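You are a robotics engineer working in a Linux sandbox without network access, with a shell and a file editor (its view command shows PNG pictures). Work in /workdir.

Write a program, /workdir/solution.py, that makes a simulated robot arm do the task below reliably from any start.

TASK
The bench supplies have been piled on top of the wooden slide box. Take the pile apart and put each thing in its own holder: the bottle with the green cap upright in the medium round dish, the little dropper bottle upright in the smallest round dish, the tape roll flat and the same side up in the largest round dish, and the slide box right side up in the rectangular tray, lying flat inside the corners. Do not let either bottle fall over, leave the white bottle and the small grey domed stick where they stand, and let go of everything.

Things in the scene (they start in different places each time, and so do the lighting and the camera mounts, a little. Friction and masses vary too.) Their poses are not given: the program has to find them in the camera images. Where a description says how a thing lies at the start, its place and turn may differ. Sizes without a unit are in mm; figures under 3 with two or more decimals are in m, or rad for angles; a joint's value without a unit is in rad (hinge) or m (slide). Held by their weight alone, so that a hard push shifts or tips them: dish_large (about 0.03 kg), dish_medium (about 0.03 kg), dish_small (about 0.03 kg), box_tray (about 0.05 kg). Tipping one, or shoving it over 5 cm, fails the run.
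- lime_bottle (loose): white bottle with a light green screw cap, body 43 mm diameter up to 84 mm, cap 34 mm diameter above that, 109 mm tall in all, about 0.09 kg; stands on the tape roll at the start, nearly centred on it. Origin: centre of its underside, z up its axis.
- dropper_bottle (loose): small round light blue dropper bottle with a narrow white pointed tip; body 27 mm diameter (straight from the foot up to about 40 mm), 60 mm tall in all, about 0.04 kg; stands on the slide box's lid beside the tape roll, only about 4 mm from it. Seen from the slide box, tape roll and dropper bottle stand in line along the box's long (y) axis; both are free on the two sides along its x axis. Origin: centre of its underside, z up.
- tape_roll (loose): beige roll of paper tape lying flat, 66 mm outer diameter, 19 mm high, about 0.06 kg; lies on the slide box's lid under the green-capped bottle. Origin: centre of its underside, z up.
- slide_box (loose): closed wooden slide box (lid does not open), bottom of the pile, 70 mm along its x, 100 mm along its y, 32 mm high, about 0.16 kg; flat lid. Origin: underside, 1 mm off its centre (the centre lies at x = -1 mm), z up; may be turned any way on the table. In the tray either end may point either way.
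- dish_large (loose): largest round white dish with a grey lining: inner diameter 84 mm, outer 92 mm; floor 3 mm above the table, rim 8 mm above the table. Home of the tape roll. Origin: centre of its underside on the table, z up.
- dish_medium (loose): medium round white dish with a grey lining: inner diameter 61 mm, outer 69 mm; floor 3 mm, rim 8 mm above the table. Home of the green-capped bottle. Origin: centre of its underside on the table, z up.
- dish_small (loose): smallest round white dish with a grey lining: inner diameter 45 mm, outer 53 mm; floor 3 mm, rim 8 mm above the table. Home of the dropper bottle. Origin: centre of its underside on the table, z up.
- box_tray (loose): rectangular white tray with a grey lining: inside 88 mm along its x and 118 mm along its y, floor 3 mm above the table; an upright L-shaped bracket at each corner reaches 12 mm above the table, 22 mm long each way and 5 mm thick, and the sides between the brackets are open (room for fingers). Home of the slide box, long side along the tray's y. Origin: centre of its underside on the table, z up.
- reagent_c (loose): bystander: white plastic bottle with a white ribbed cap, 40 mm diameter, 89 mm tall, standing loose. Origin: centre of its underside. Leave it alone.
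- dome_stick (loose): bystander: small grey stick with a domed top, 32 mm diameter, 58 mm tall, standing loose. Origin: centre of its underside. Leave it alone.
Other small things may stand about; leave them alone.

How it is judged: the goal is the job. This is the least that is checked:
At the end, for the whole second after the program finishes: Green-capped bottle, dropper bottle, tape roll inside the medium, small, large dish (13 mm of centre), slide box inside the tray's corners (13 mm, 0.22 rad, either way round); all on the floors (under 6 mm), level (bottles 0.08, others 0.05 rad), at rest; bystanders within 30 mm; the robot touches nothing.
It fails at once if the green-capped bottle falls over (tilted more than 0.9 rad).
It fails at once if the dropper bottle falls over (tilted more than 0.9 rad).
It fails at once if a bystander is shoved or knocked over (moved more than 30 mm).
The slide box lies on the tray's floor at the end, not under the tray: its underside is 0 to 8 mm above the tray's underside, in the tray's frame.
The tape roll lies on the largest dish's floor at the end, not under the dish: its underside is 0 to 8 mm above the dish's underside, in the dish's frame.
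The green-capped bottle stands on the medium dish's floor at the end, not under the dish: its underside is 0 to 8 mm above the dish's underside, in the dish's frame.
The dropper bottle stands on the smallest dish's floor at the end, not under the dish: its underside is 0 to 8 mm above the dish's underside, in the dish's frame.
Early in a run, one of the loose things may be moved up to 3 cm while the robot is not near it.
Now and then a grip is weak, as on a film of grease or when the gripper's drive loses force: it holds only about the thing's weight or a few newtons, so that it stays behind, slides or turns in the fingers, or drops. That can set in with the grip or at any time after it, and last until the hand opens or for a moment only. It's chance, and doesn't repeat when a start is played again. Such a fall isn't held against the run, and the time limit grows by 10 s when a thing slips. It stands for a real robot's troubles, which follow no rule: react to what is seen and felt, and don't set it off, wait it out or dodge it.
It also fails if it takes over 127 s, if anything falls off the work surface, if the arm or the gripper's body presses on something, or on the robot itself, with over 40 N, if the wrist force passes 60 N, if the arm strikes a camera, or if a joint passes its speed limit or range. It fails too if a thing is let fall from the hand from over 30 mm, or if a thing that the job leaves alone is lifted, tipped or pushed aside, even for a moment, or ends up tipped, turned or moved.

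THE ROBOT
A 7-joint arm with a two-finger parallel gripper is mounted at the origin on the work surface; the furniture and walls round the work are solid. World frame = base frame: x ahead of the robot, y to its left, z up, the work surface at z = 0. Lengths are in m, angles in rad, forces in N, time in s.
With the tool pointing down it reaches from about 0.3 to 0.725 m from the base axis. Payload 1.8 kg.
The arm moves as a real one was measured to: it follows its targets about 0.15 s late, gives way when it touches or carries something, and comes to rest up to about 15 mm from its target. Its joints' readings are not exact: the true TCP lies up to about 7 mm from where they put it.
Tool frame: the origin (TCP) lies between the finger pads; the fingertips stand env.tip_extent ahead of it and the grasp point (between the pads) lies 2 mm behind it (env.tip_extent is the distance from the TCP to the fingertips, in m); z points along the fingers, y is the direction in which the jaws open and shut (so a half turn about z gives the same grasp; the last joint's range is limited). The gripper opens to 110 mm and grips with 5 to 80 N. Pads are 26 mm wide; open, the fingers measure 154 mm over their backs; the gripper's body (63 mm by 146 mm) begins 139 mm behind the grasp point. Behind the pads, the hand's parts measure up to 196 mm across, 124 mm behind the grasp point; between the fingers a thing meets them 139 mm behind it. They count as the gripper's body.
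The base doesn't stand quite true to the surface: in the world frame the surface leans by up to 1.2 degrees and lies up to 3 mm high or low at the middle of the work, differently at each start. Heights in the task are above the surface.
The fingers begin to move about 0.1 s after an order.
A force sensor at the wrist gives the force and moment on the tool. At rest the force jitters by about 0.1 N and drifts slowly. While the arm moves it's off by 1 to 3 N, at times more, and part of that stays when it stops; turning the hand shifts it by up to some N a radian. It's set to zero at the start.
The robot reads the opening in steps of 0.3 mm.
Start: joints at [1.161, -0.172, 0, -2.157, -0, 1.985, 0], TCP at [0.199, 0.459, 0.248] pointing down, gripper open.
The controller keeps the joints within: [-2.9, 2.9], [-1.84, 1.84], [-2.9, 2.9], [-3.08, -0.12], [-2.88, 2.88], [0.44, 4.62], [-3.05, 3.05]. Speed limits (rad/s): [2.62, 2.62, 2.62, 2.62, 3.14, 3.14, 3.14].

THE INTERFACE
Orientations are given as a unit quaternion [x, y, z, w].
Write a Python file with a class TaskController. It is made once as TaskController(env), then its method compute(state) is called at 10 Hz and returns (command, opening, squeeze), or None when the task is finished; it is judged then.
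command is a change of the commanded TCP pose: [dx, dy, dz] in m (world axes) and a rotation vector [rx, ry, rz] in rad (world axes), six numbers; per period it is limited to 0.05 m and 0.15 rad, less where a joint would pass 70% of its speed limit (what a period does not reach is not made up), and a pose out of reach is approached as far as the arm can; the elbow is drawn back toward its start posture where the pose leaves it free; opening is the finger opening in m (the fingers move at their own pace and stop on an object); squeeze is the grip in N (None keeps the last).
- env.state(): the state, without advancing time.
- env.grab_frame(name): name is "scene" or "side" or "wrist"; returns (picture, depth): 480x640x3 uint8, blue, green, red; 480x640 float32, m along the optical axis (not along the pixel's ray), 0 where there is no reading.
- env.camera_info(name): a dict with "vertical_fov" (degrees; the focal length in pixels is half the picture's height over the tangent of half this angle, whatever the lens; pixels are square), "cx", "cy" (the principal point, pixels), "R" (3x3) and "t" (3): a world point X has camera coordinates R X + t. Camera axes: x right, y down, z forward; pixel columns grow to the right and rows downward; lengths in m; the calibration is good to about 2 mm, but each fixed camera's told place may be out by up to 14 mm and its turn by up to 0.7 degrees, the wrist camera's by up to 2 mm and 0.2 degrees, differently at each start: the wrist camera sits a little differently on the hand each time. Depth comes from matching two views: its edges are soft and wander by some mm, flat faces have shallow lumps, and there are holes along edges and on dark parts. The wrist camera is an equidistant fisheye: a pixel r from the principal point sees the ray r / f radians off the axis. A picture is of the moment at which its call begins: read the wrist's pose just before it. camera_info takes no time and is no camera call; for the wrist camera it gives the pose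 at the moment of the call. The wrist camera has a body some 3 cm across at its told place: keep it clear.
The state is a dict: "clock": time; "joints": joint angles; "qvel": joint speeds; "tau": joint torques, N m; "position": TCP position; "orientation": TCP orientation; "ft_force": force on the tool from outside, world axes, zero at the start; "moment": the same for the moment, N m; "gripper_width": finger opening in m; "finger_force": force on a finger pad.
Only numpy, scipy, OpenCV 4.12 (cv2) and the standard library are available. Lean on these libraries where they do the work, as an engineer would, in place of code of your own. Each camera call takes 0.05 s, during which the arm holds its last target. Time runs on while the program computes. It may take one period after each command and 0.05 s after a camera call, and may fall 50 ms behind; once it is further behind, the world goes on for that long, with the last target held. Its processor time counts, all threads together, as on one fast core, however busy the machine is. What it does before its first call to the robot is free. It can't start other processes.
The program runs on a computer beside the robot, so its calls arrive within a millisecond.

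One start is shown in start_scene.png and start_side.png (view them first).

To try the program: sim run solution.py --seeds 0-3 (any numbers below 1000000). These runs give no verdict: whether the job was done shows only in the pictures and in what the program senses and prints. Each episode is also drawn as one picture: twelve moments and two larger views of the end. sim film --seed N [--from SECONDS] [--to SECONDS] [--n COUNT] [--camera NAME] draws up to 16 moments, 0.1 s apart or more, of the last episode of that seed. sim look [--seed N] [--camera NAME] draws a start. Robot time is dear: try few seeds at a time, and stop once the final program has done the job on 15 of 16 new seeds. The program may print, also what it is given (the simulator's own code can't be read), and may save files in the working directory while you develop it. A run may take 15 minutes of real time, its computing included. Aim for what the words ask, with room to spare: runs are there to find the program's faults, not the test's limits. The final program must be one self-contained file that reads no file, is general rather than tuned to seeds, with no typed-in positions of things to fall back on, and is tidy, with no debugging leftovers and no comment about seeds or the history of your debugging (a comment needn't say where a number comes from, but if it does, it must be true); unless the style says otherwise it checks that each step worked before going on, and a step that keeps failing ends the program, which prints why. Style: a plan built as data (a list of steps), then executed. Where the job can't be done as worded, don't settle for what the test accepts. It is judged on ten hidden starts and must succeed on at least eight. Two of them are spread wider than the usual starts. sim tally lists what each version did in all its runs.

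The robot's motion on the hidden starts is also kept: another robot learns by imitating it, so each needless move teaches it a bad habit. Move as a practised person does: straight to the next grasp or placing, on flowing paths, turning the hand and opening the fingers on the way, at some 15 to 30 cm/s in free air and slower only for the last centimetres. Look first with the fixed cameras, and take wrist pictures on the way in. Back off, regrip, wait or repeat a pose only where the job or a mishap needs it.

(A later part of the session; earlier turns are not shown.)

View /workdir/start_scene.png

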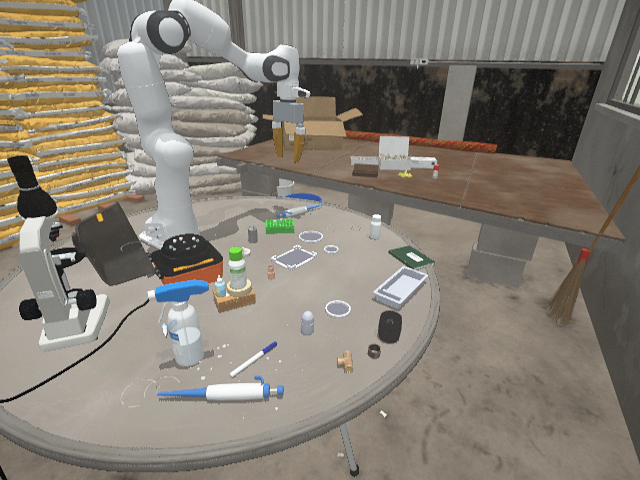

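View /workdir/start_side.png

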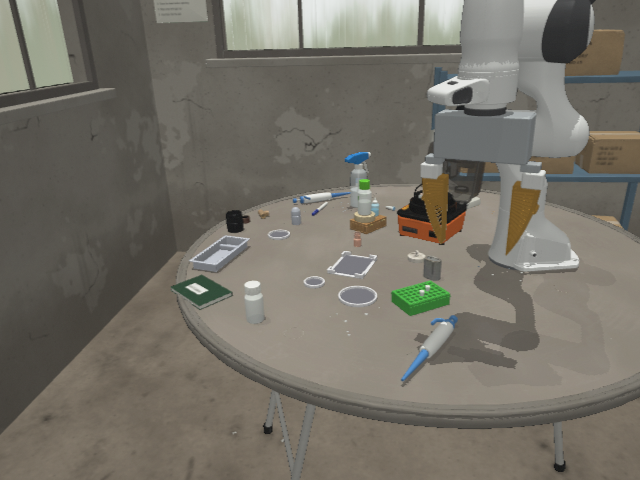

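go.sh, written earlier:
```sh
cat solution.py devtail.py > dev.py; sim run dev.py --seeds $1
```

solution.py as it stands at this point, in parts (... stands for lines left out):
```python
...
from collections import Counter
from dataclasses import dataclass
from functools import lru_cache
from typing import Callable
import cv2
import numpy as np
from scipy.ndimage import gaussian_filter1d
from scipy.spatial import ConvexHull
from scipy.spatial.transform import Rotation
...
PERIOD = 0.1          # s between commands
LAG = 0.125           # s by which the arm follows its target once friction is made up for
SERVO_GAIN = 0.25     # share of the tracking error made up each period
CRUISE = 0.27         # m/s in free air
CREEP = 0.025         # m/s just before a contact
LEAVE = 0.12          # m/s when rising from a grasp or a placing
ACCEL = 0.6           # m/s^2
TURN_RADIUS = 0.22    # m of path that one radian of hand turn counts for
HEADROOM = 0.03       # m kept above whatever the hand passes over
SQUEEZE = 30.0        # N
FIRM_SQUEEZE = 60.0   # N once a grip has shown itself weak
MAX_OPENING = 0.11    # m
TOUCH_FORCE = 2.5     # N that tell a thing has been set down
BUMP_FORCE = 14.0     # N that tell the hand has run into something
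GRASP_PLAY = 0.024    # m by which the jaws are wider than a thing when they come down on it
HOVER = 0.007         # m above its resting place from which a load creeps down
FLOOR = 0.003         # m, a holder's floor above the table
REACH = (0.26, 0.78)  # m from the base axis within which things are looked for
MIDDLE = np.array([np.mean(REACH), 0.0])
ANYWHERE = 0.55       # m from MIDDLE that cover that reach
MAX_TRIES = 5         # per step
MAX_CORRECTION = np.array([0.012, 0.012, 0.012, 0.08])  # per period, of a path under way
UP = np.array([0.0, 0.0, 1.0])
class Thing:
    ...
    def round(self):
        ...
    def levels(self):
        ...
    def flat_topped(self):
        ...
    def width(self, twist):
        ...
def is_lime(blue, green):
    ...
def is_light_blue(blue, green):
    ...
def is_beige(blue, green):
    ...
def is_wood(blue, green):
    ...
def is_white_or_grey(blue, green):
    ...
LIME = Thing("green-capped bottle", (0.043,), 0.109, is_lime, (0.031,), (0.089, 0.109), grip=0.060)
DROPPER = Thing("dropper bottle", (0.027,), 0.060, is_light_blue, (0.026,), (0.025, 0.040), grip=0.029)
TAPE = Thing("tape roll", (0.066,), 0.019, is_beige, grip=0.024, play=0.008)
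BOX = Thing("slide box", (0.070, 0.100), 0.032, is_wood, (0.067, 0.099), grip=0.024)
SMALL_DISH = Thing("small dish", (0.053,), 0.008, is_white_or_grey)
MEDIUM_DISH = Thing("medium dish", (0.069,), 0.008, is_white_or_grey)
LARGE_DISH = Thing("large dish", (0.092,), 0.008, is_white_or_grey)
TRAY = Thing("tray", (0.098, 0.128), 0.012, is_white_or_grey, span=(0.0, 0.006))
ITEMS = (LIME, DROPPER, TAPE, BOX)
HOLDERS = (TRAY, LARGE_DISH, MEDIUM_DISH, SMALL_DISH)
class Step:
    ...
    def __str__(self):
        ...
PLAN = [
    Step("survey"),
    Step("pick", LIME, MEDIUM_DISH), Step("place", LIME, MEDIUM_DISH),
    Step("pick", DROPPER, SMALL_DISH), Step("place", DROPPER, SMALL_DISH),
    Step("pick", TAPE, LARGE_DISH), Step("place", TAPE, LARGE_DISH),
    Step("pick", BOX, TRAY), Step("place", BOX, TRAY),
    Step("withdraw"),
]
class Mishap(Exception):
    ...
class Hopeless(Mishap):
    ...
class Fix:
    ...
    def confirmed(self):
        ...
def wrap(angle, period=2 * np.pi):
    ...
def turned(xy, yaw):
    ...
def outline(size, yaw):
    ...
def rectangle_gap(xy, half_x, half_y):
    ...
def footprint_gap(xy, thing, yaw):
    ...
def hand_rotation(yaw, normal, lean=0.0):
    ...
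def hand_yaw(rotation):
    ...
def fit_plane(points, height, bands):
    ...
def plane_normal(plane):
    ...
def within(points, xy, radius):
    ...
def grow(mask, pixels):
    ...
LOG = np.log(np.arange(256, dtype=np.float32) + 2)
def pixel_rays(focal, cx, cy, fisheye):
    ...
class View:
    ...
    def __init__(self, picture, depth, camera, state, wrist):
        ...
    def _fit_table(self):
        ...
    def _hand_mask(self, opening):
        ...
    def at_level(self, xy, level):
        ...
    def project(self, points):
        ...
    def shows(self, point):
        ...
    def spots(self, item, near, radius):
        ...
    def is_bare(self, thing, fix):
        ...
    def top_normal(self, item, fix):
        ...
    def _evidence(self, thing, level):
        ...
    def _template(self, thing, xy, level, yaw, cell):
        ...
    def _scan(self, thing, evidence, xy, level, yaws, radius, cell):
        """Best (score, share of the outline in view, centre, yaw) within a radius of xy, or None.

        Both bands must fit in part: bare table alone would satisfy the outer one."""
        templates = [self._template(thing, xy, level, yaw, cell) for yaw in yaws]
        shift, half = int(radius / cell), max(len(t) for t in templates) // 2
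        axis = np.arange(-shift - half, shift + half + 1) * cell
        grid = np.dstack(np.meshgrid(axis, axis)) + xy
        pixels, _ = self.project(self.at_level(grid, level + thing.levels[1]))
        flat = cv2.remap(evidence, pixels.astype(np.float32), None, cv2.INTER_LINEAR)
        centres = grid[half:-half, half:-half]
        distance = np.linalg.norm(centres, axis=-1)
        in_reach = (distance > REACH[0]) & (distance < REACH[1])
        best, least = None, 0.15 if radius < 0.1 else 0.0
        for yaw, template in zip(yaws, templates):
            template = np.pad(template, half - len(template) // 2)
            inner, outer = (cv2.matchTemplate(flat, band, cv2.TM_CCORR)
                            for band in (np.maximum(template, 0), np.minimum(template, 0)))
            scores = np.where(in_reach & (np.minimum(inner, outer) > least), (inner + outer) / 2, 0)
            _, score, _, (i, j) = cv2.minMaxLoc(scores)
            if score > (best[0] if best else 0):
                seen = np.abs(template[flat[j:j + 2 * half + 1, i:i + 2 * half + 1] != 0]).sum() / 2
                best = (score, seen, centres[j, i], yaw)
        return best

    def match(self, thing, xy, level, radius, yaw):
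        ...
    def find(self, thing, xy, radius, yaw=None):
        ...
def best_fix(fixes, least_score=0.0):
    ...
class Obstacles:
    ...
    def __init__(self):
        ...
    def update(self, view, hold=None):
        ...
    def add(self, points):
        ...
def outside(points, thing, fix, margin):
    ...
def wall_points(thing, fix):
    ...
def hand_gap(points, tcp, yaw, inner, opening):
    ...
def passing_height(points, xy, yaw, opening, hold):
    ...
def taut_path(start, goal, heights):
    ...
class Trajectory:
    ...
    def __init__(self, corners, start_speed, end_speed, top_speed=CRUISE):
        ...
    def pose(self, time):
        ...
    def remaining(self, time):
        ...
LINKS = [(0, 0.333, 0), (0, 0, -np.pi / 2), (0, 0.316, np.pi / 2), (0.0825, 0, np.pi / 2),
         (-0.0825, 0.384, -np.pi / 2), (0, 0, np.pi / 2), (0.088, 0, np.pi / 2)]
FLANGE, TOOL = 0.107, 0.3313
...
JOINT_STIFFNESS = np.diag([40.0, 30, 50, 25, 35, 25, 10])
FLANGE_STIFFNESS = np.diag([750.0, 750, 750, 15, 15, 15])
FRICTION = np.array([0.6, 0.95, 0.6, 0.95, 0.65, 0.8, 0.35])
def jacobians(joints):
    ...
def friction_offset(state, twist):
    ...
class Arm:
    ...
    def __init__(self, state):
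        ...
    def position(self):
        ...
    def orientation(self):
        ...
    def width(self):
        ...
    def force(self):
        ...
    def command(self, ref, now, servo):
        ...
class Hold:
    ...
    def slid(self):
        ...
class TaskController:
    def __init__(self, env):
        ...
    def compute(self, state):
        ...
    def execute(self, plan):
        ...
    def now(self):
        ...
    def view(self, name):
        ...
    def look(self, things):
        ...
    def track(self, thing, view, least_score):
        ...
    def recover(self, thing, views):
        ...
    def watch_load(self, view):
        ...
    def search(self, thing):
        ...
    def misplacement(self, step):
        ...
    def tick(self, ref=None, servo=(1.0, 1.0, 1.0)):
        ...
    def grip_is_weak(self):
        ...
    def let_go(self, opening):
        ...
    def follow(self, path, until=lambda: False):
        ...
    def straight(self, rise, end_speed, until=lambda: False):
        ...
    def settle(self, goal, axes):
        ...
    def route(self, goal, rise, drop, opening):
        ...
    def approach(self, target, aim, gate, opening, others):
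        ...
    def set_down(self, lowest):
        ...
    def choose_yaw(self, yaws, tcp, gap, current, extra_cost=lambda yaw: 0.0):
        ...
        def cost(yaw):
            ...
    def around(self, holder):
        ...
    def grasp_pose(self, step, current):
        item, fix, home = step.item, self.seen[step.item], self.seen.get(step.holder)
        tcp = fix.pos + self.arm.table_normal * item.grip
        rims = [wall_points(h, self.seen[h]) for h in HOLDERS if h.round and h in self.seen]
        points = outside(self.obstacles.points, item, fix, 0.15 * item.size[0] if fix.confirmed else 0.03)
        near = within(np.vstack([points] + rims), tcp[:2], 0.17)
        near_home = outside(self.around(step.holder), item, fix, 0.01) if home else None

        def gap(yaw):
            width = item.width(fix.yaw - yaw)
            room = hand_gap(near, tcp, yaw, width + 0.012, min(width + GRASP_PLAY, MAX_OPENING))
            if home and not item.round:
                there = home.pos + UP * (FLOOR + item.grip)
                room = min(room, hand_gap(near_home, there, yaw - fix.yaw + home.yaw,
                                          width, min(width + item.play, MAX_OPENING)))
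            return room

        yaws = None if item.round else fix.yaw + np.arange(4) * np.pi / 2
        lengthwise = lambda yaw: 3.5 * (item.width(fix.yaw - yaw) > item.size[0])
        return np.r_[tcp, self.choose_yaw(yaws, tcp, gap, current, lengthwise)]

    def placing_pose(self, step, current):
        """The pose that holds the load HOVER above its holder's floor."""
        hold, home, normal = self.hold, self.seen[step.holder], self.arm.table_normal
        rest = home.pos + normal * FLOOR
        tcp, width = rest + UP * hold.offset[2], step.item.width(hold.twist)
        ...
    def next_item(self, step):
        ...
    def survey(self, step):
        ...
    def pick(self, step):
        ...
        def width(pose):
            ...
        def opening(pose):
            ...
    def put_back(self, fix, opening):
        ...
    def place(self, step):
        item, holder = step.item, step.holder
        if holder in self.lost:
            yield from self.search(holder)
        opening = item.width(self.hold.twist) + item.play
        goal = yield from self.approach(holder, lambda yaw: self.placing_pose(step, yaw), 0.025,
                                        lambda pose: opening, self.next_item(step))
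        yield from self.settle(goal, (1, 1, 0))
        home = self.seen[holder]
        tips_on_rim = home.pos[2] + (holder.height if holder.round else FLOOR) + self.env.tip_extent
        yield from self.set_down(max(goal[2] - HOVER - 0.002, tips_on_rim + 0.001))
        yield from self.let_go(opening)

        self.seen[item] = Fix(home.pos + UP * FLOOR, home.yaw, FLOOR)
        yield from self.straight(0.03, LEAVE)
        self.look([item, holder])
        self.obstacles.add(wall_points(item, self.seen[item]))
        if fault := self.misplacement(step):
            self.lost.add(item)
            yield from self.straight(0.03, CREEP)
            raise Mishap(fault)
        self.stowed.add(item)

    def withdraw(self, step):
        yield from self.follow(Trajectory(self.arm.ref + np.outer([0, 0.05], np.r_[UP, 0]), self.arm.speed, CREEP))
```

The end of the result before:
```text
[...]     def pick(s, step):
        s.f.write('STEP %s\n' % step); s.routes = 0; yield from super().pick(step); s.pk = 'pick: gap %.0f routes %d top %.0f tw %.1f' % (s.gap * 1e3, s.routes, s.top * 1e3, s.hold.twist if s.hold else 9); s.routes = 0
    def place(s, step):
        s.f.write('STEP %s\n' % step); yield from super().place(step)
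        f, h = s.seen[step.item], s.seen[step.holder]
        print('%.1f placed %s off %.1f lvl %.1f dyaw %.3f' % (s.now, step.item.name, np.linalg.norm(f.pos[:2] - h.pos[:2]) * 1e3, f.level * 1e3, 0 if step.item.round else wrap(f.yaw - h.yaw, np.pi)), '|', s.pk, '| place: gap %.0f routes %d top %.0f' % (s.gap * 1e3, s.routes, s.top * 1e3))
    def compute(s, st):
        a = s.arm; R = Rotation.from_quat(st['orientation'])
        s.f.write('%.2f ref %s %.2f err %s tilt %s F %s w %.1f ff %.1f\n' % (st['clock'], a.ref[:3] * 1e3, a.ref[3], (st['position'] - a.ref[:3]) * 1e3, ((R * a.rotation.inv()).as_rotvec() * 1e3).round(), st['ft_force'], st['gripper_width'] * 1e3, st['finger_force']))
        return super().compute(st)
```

```bash
cd /workdir && python3 - <<'E'
s=open('solution.py').read()
s=s.replace('''        yaws = None if item.round else fix.yaw + np.arange(4) * np.pi / 2
        lengthwise = lambda yaw: 3.5 * (item.width(fix.yaw - yaw) > item.size[0])
        return np.r_[tcp, self.choose_yaw(yaws, tcp, gap, current, lengthwise)]
''','''        def lengthwise_cost(yaw):
            return 3.5 * (item.width(fix.yaw - yaw) > item.size[0])

        yaws = None if item.round else fix.yaw + np.arange(4) * np.pi / 2
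        return np.r_[tcp, self.choose_yaw(yaws, tcp, gap, current, lengthwise_cost)]
''')
s=s.replace('''        best, least = None, 0.15 if radius < 0.1 else 0.0
''','''        least_fit = 0.15 if radius < 0.1 else 0.0  # a wide search is coarse and fits more loosely
        best = None
''').replace("> least), (inner","> least_fit), (inner")
s=s.replace('''            raise Mishap(fault)
        self.stowed.add(item)
''','''            raise Mishap(fault)
        self.stowed.add(item)
        off = np.linalg.norm((self.seen[item].pos - self.seen[holder].pos)[:2])
        print(f"{self.now:.1f} s: the {item.name} is in the {holder.name}, {off * 1000:.0f} mm off centre")
''')
open('solution.py','w').write(s)
E
awk 'length>120' solution.py; sim run solution.py --seeds 100-103
```

```text
seed 100: ran (32.92 s, 0.97 s of it while the program computed)
  peaks (forces smoothed over 0.04 s; joint_speed as a share of its limit): {'wrist_N': 7.1, 'joint_speed': 0.3}
  printed:
    8.7 s: the green-capped bottle is in the medium dish, 0 mm off centre
    17.0 s: the dropper bottle is in the small dish, 1 mm off centre
    23.8 s: the tape roll is in the large dish, 1 mm off centre
    31.0 s: the slide box is in the tray, 5 mm off centre
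    Everything is in its holder.
seed 101: ran (32.92 s, 0.67 s of it while the program computed)
  peaks (forces smoothed over 0.04 s; joint_speed as a share of its limit): {'wrist_N': 5.46, 'joint_speed': 0.4}
  printed:
    5.2 s, pick the green-capped bottle: the grip was weak
    10.7 s: the green-capped bottle is in the medium dish, 1 mm off centre
    18.6 s: the dropper bottle is in the small dish, 2 mm off centre
    24.5 s: the tape roll is in the large dish, 2 mm off centre
    31.0 s: the slide box is in the tray, 1 mm off centre
    Everything is in its holder.
seed 102: ran (35.03 s, 1.38 s of it while the program computed)
  peaks (forces smoothed over 0.04 s; joint_speed as a share of its limit): {'wrist_N': 7.41, 'joint_speed': 0.39}
  printed:
    8.1 s: the green-capped bottle is in the medium dish, 1 mm off centre
    15.9 s: the dropper bottle is in the small dish, 1 mm off centre
    24.8 s: the tape roll is in the large dish, 1 mm off centre
    33.1 s: the slide box is in the tray, 1 mm off centre
    Everything is in its holder.
seed 103: ran (37.86 s, 1.71 s of it while the program computed)
  peaks (forces smoothed over 0.04 s; joint_speed as a share of its limit): {'wrist_N': 5.88, 'joint_speed': 0.31}
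  printed:
    10.0 s: the green-capped bottle is in the medium dish, 2 mm off centre
    18.2 s: the dropper bottle is in the small dish, 2 mm off centre
    27.1 s: the tape roll is in the large dish, 1 mm off centre
    36.0 s: the slide box is in the tray, 2 mm off centre
    Everything is in its holder.
seed 100 drawn, picture: /workdir/pics/film_42_100.png
seed 101 drawn, picture: /workdir/pics/film_42_101.png
seed 102 drawn, picture: /workdir/pics/film_42_102.png
seed 103 drawn, picture: /workdir/pics/film_42_103.png
4 run
```

View /workdir/pics/film_42_100.png

View /workdir/pics/film_42_101.png

View /workdir/pics/film_42_102.png

View /workdir/pics/film_42_103.png

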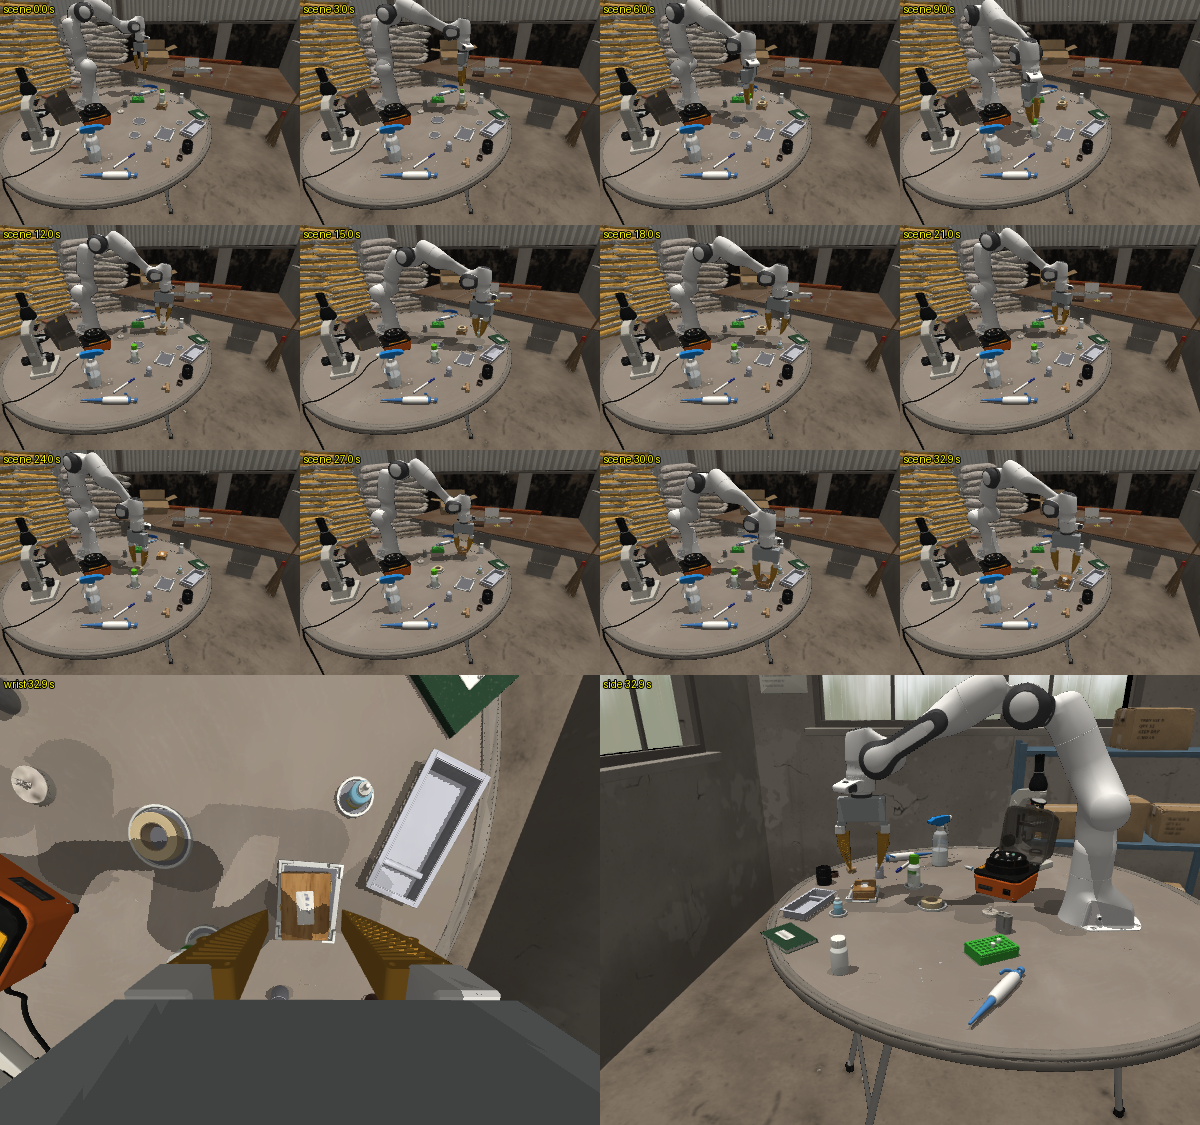

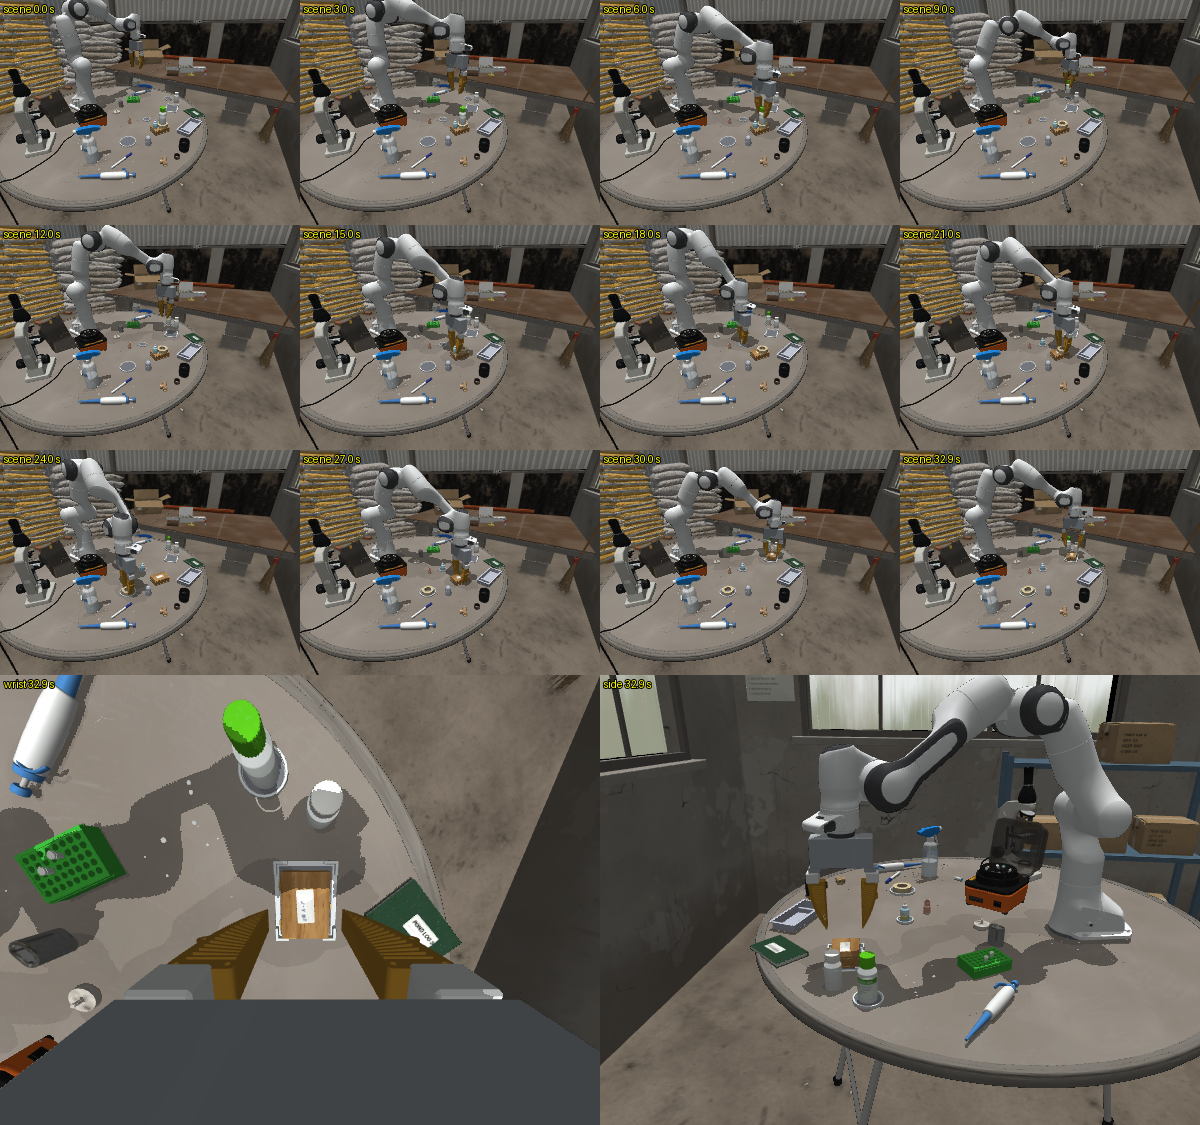

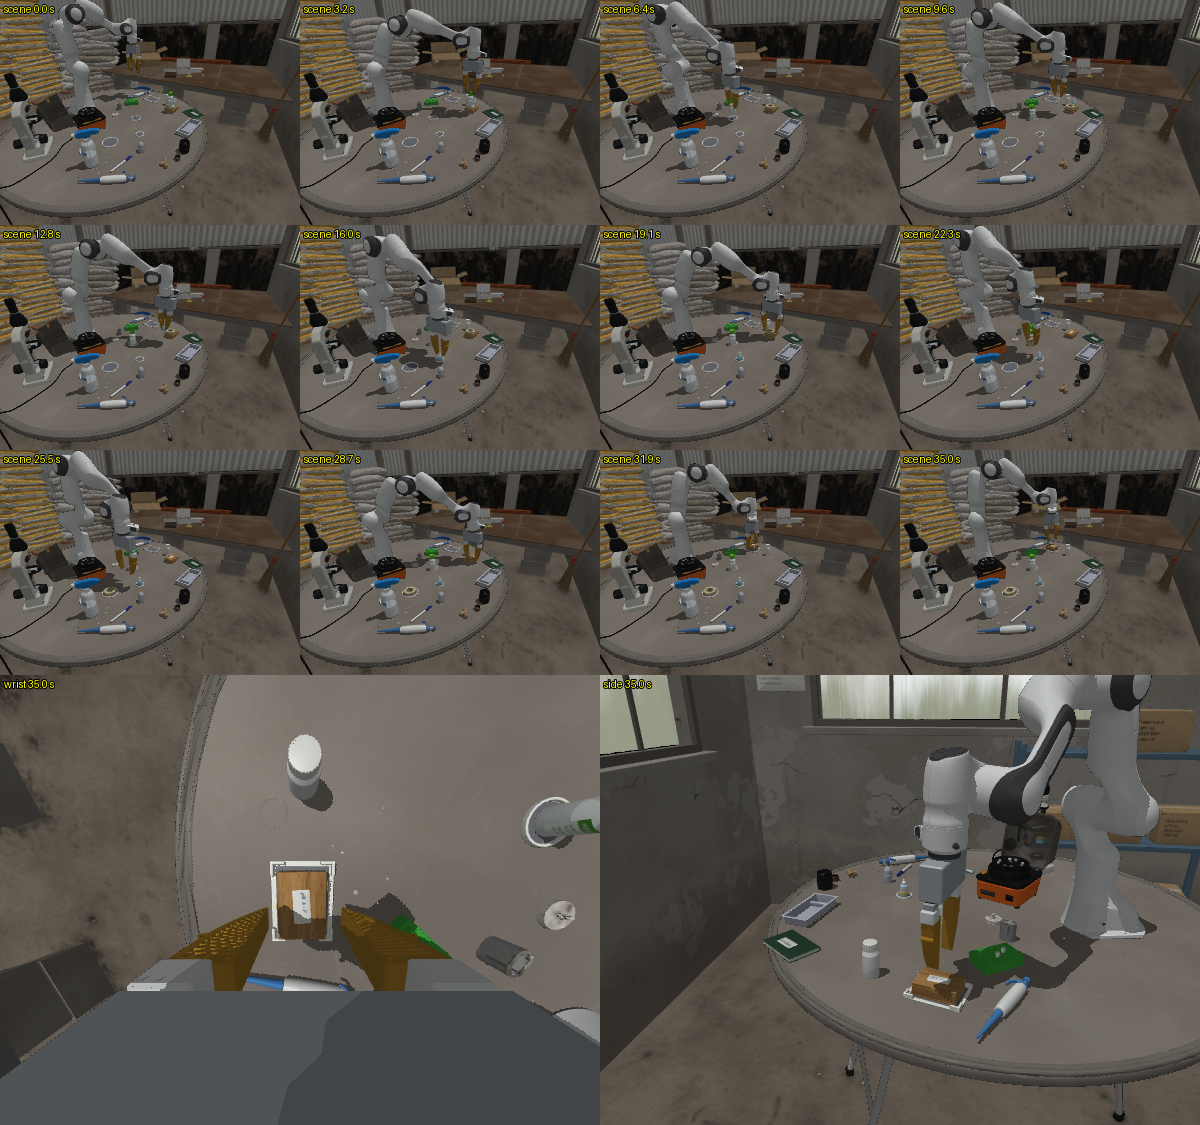

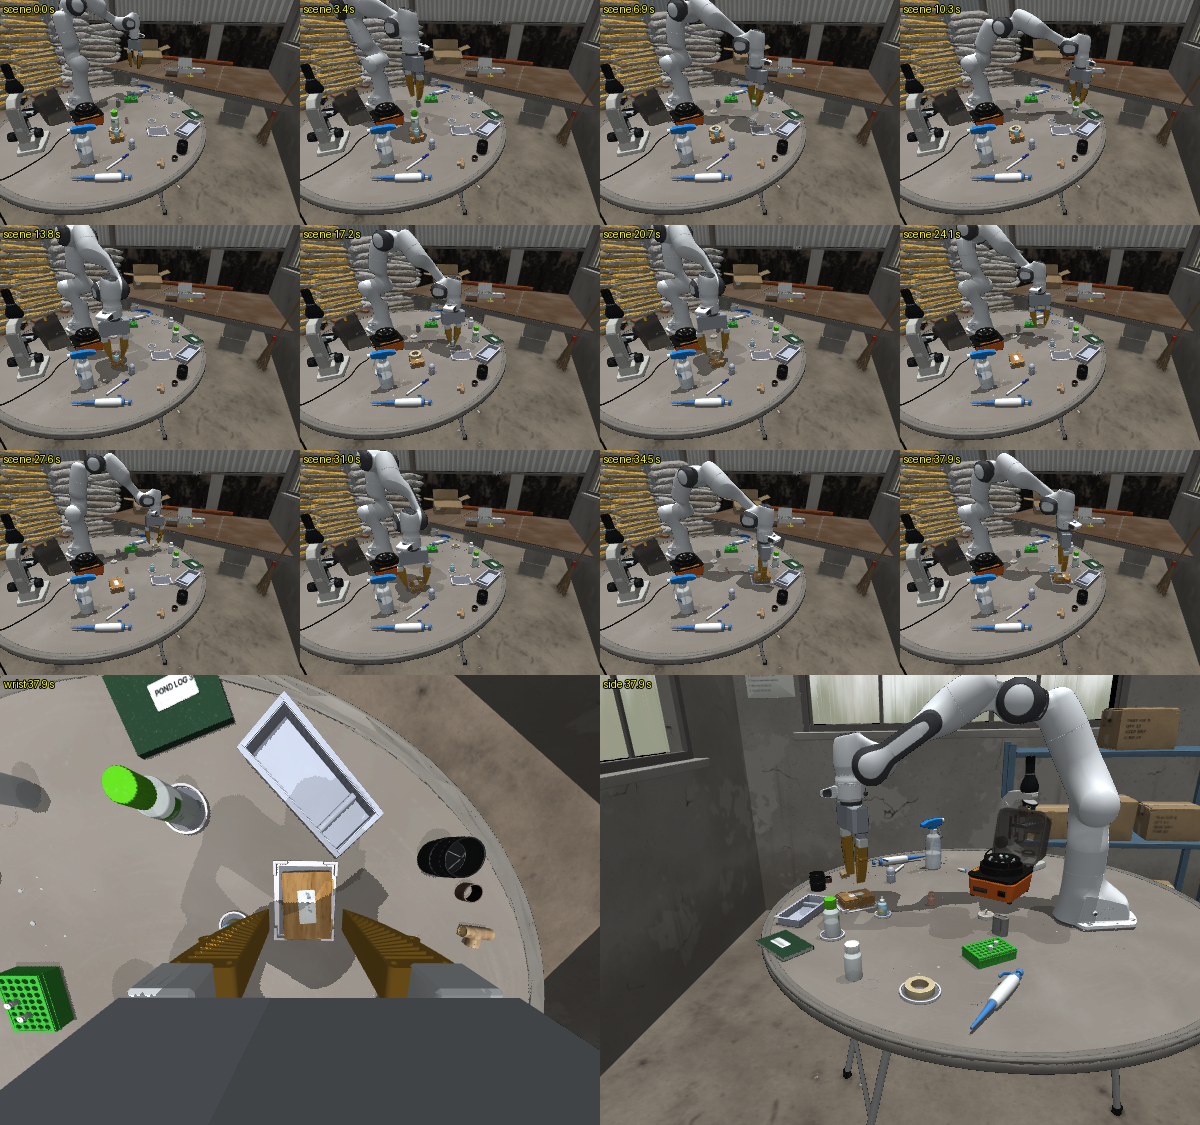

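```bash
cd /workdir && sh go.sh 100 | tee out.txt; d=$(grep -o 'log/[0-9a-f]*' out.txt); grep -n -E 'STEP|FRAME|SEE tray|SEE slide|HOLD' $d/log.txt | tail -70
```

```text
seed 100: ran (32.8 s, 1.05 s of it while the program computed)
  peaks (forces smoothed over 0.04 s; joint_speed as a share of its limit): {'wrist_N': 7.46, 'joint_speed': 0.31}
  printed:
    LOG log/6d2b9e
    8.7 s: the green-capped bottle is in the medium dish, 1 mm off centre
    8.7 placed green-capped bottle off 1.2 lvl 3.5 dyaw 0.000 | pick: gap 1000 routes 2 top 235 tw 0.0 | place: gap 111 routes 1 top 169
    16.9 s: the dropper bottle is in the small dish, 1 mm off centre
    16.9 placed dropper bottle off 0.8 lvl 2.5 dyaw 0.000 | pick: gap 12 routes 1 top 161 tw 0.0 | place: gap 24 routes 1 top 119
    23.7 s: the tape roll is in the large dish, 3 mm off centre
    23.7 placed tape roll off 3.0 lvl 3.5 dyaw 0.000 | pick: gap 1000 routes 1 top 113 tw 0.0 | place: gap 99 routes 1 top 115
    30.9 s: the slide box is in the tray, 6 mm off centre
    30.9 placed slide box off 5.7 lvl 4.0 dyaw 0.079 | pick: gap 29 routes 1 top 93 tw 0.0 | place: gap 35 routes 1 top 96
    Everything is in its holder.
seed 100 drawn, picture: /workdir/pics/film_43_100.png
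1 run
325:STEP pick the tape roll
330:  FRAME 30 wrist 17.08
333:    SEE slide box OLD [525.8 232.3   0. ] yaw 0.00 lvl 0.0 sc 0.00
339:  FRAME 31 wrist 17.43
342:    SEE slide box OLD [525.8 232.3   0. ] yaw 0.00 lvl 0.0 sc 0.00
348:  FRAME 32 wrist 17.96
351:    SEE slide box new [512.4 247.7   3.7] yaw 1.78 lvl 3.6 sc 0.67
357:  FRAME 33 wrist 18.46
360:    SEE slide box new [511.6 249.2   2.6] yaw 1.78 lvl 2.1 sc 0.57
366:  FRAME 34 wrist 18.87
369:    SEE slide box new [512.  248.1   2.1] yaw 1.78 lvl 1.5 sc 0.48
387:  FRAME 35 wrist 20.47
388:    HOLD [-0.  -0.1 22.5] tw 0.000 [   -1.     3. -1000.]
390:STEP place the tape roll
395:  FRAME 36 wrist 20.72
397:    SEE slide box new [511.8 245.5   1.8] yaw 1.78 lvl 1.2 sc 0.44
398:    HOLD [ 0.  -0.4 22.5] tw 0.000 [   -1.     3. -1000.]
404:  FRAME 37 wrist 21.12
406:    SEE slide box new [513.3 244.    1.9] yaw 1.78 lvl 1.2 sc 0.60
407:    HOLD [-0.8 -0.3 22.4] tw 0.000 [   -1.     3. -1000.]
413:  FRAME 38 wrist 21.52
415:    SEE slide box new [513.3 242.4   1.9] yaw 1.78 lvl 1.2 sc 0.75
416:    HOLD [-0.4 -0.1 22.5] tw 0.000 [   -1.     3. -1000.]
422:  FRAME 39 wrist 21.88
424:    SEE slide box OLD [513.3 242.4   1.9] yaw 1.78 lvl 1.2 sc 0.75
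425:    HOLD [-0.3 -0.4 22.5] tw 0.000 [   -1.     3. -1000.]
431:  FRAME 40 wrist 22.23
433:    SEE slide box OLD [513.3 242.4   1.9] yaw 1.78 lvl 1.2 sc 0.75
434:    HOLD [-0.7 -0.3 22.4] tw 0.000 [   -1.     3. -1000.]
451:  FRAME 41 wrist 23.68
455:STEP pick the slide box
460:  FRAME 42 wrist 23.93
461:    SEE slide box OLD [513.3 242.4   1.9] yaw 1.78 lvl 1.2 sc 0.75
462:    SEE tray new [678.9 -85.2  -0. ] yaw 1.65 lvl 0.0 sc 0.74
468:  FRAME 43 wrist 24.27
469:    SEE slide box OLD [513.3 242.4   1.9] yaw 1.78 lvl 1.2 sc 0.75
470:    SEE tray new [678.9 -81.2   0. ] yaw 1.65 lvl 0.0 sc 0.62
476:  FRAME 44 wrist 24.62
477:    SEE slide box new [512.6 249.3   1.9] yaw 1.81 lvl 1.3 sc 0.58
478:    SEE tray OLD [678.9 -81.2   0. ] yaw 1.65 lvl 0.0 sc 0.62
484:  FRAME 45 wrist 24.98
485:    SEE slide box new [512.4 249.5   1.8] yaw 1.78 lvl 1.2 sc 0.73
486:    SEE tray OLD [678.9 -81.2   0. ] yaw 1.65 lvl 0.0 sc 0.62
492:  FRAME 46 wrist 25.32
493:    SEE slide box new [513.7 248.4   1.7] yaw 1.78 lvl 1.1 sc 0.74
494:    SEE tray OLD [678.9 -81.2   0. ] yaw 1.65 lvl 0.0 sc 0.62
512:  FRAME 47 wrist 26.88
513:    HOLD [-1.1  0.  22. ] tw 0.000 [   -3.    -1. -1000.]
515:STEP place the slide box
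520:  FRAME 48 wrist 27.12
521:    SEE tray OLD [678.9 -81.2   0. ] yaw 1.65 lvl 0.0 sc 0.62
522:    HOLD [-1.3  0.6 22. ] tw 0.000 [   -3.    -1. -1000.]
528:  FRAME 49 wrist 27.48
529:    SEE tray OLD [678.9 -81.2   0. ] yaw 1.65 lvl 0.0 sc 0.62
530:    HOLD [-1.2  0.2 25.3] tw 0.000 [   -3.    -1. -1000.]
536:  FRAME 50 wrist 27.82
537:    SEE tray OLD [678.9 -81.2   0. ] yaw 1.65 lvl 0.0 sc 0.62
538:    HOLD [-1.   0.9 25.2] tw 0.000 [   -3.    -1. -1000.]
544:  FRAME 51 wrist 28.18
545:    SEE tray OLD [678.9 -81.2   0. ] yaw 1.65 lvl 0.0 sc 0.62
546:    HOLD [-0.9  0.5 25.2] tw 0.000 [   -3.    -1. -1000.]
551:  FRAME 52 wrist 28.43
552:    SEE tray new [673.9 -89.2   0.8] yaw 1.75 lvl 0.0 sc 0.21
553:    HOLD [-1.1 -0.4 25.1] tw 0.000 [   -3.    -1. -1000.]
559:  FRAME 53 wrist 28.77
560:    SEE tray OLD [673.9 -89.2   0.8] yaw 1.75 lvl 0.0 sc 0.21
561:    HOLD [-1.9  0.4 25.2] tw 0.000 [   -3.    -1. -1000.]
583:  FRAME 54 wrist 30.73
584:    SEE slide box new [672.9 -90.1   4.4] yaw 1.75 lvl 4.0 sc 0.75
585:    SEE tray new [677.9 -87.3   0.4] yaw 1.68 lvl 0.0 sc 0.49
```

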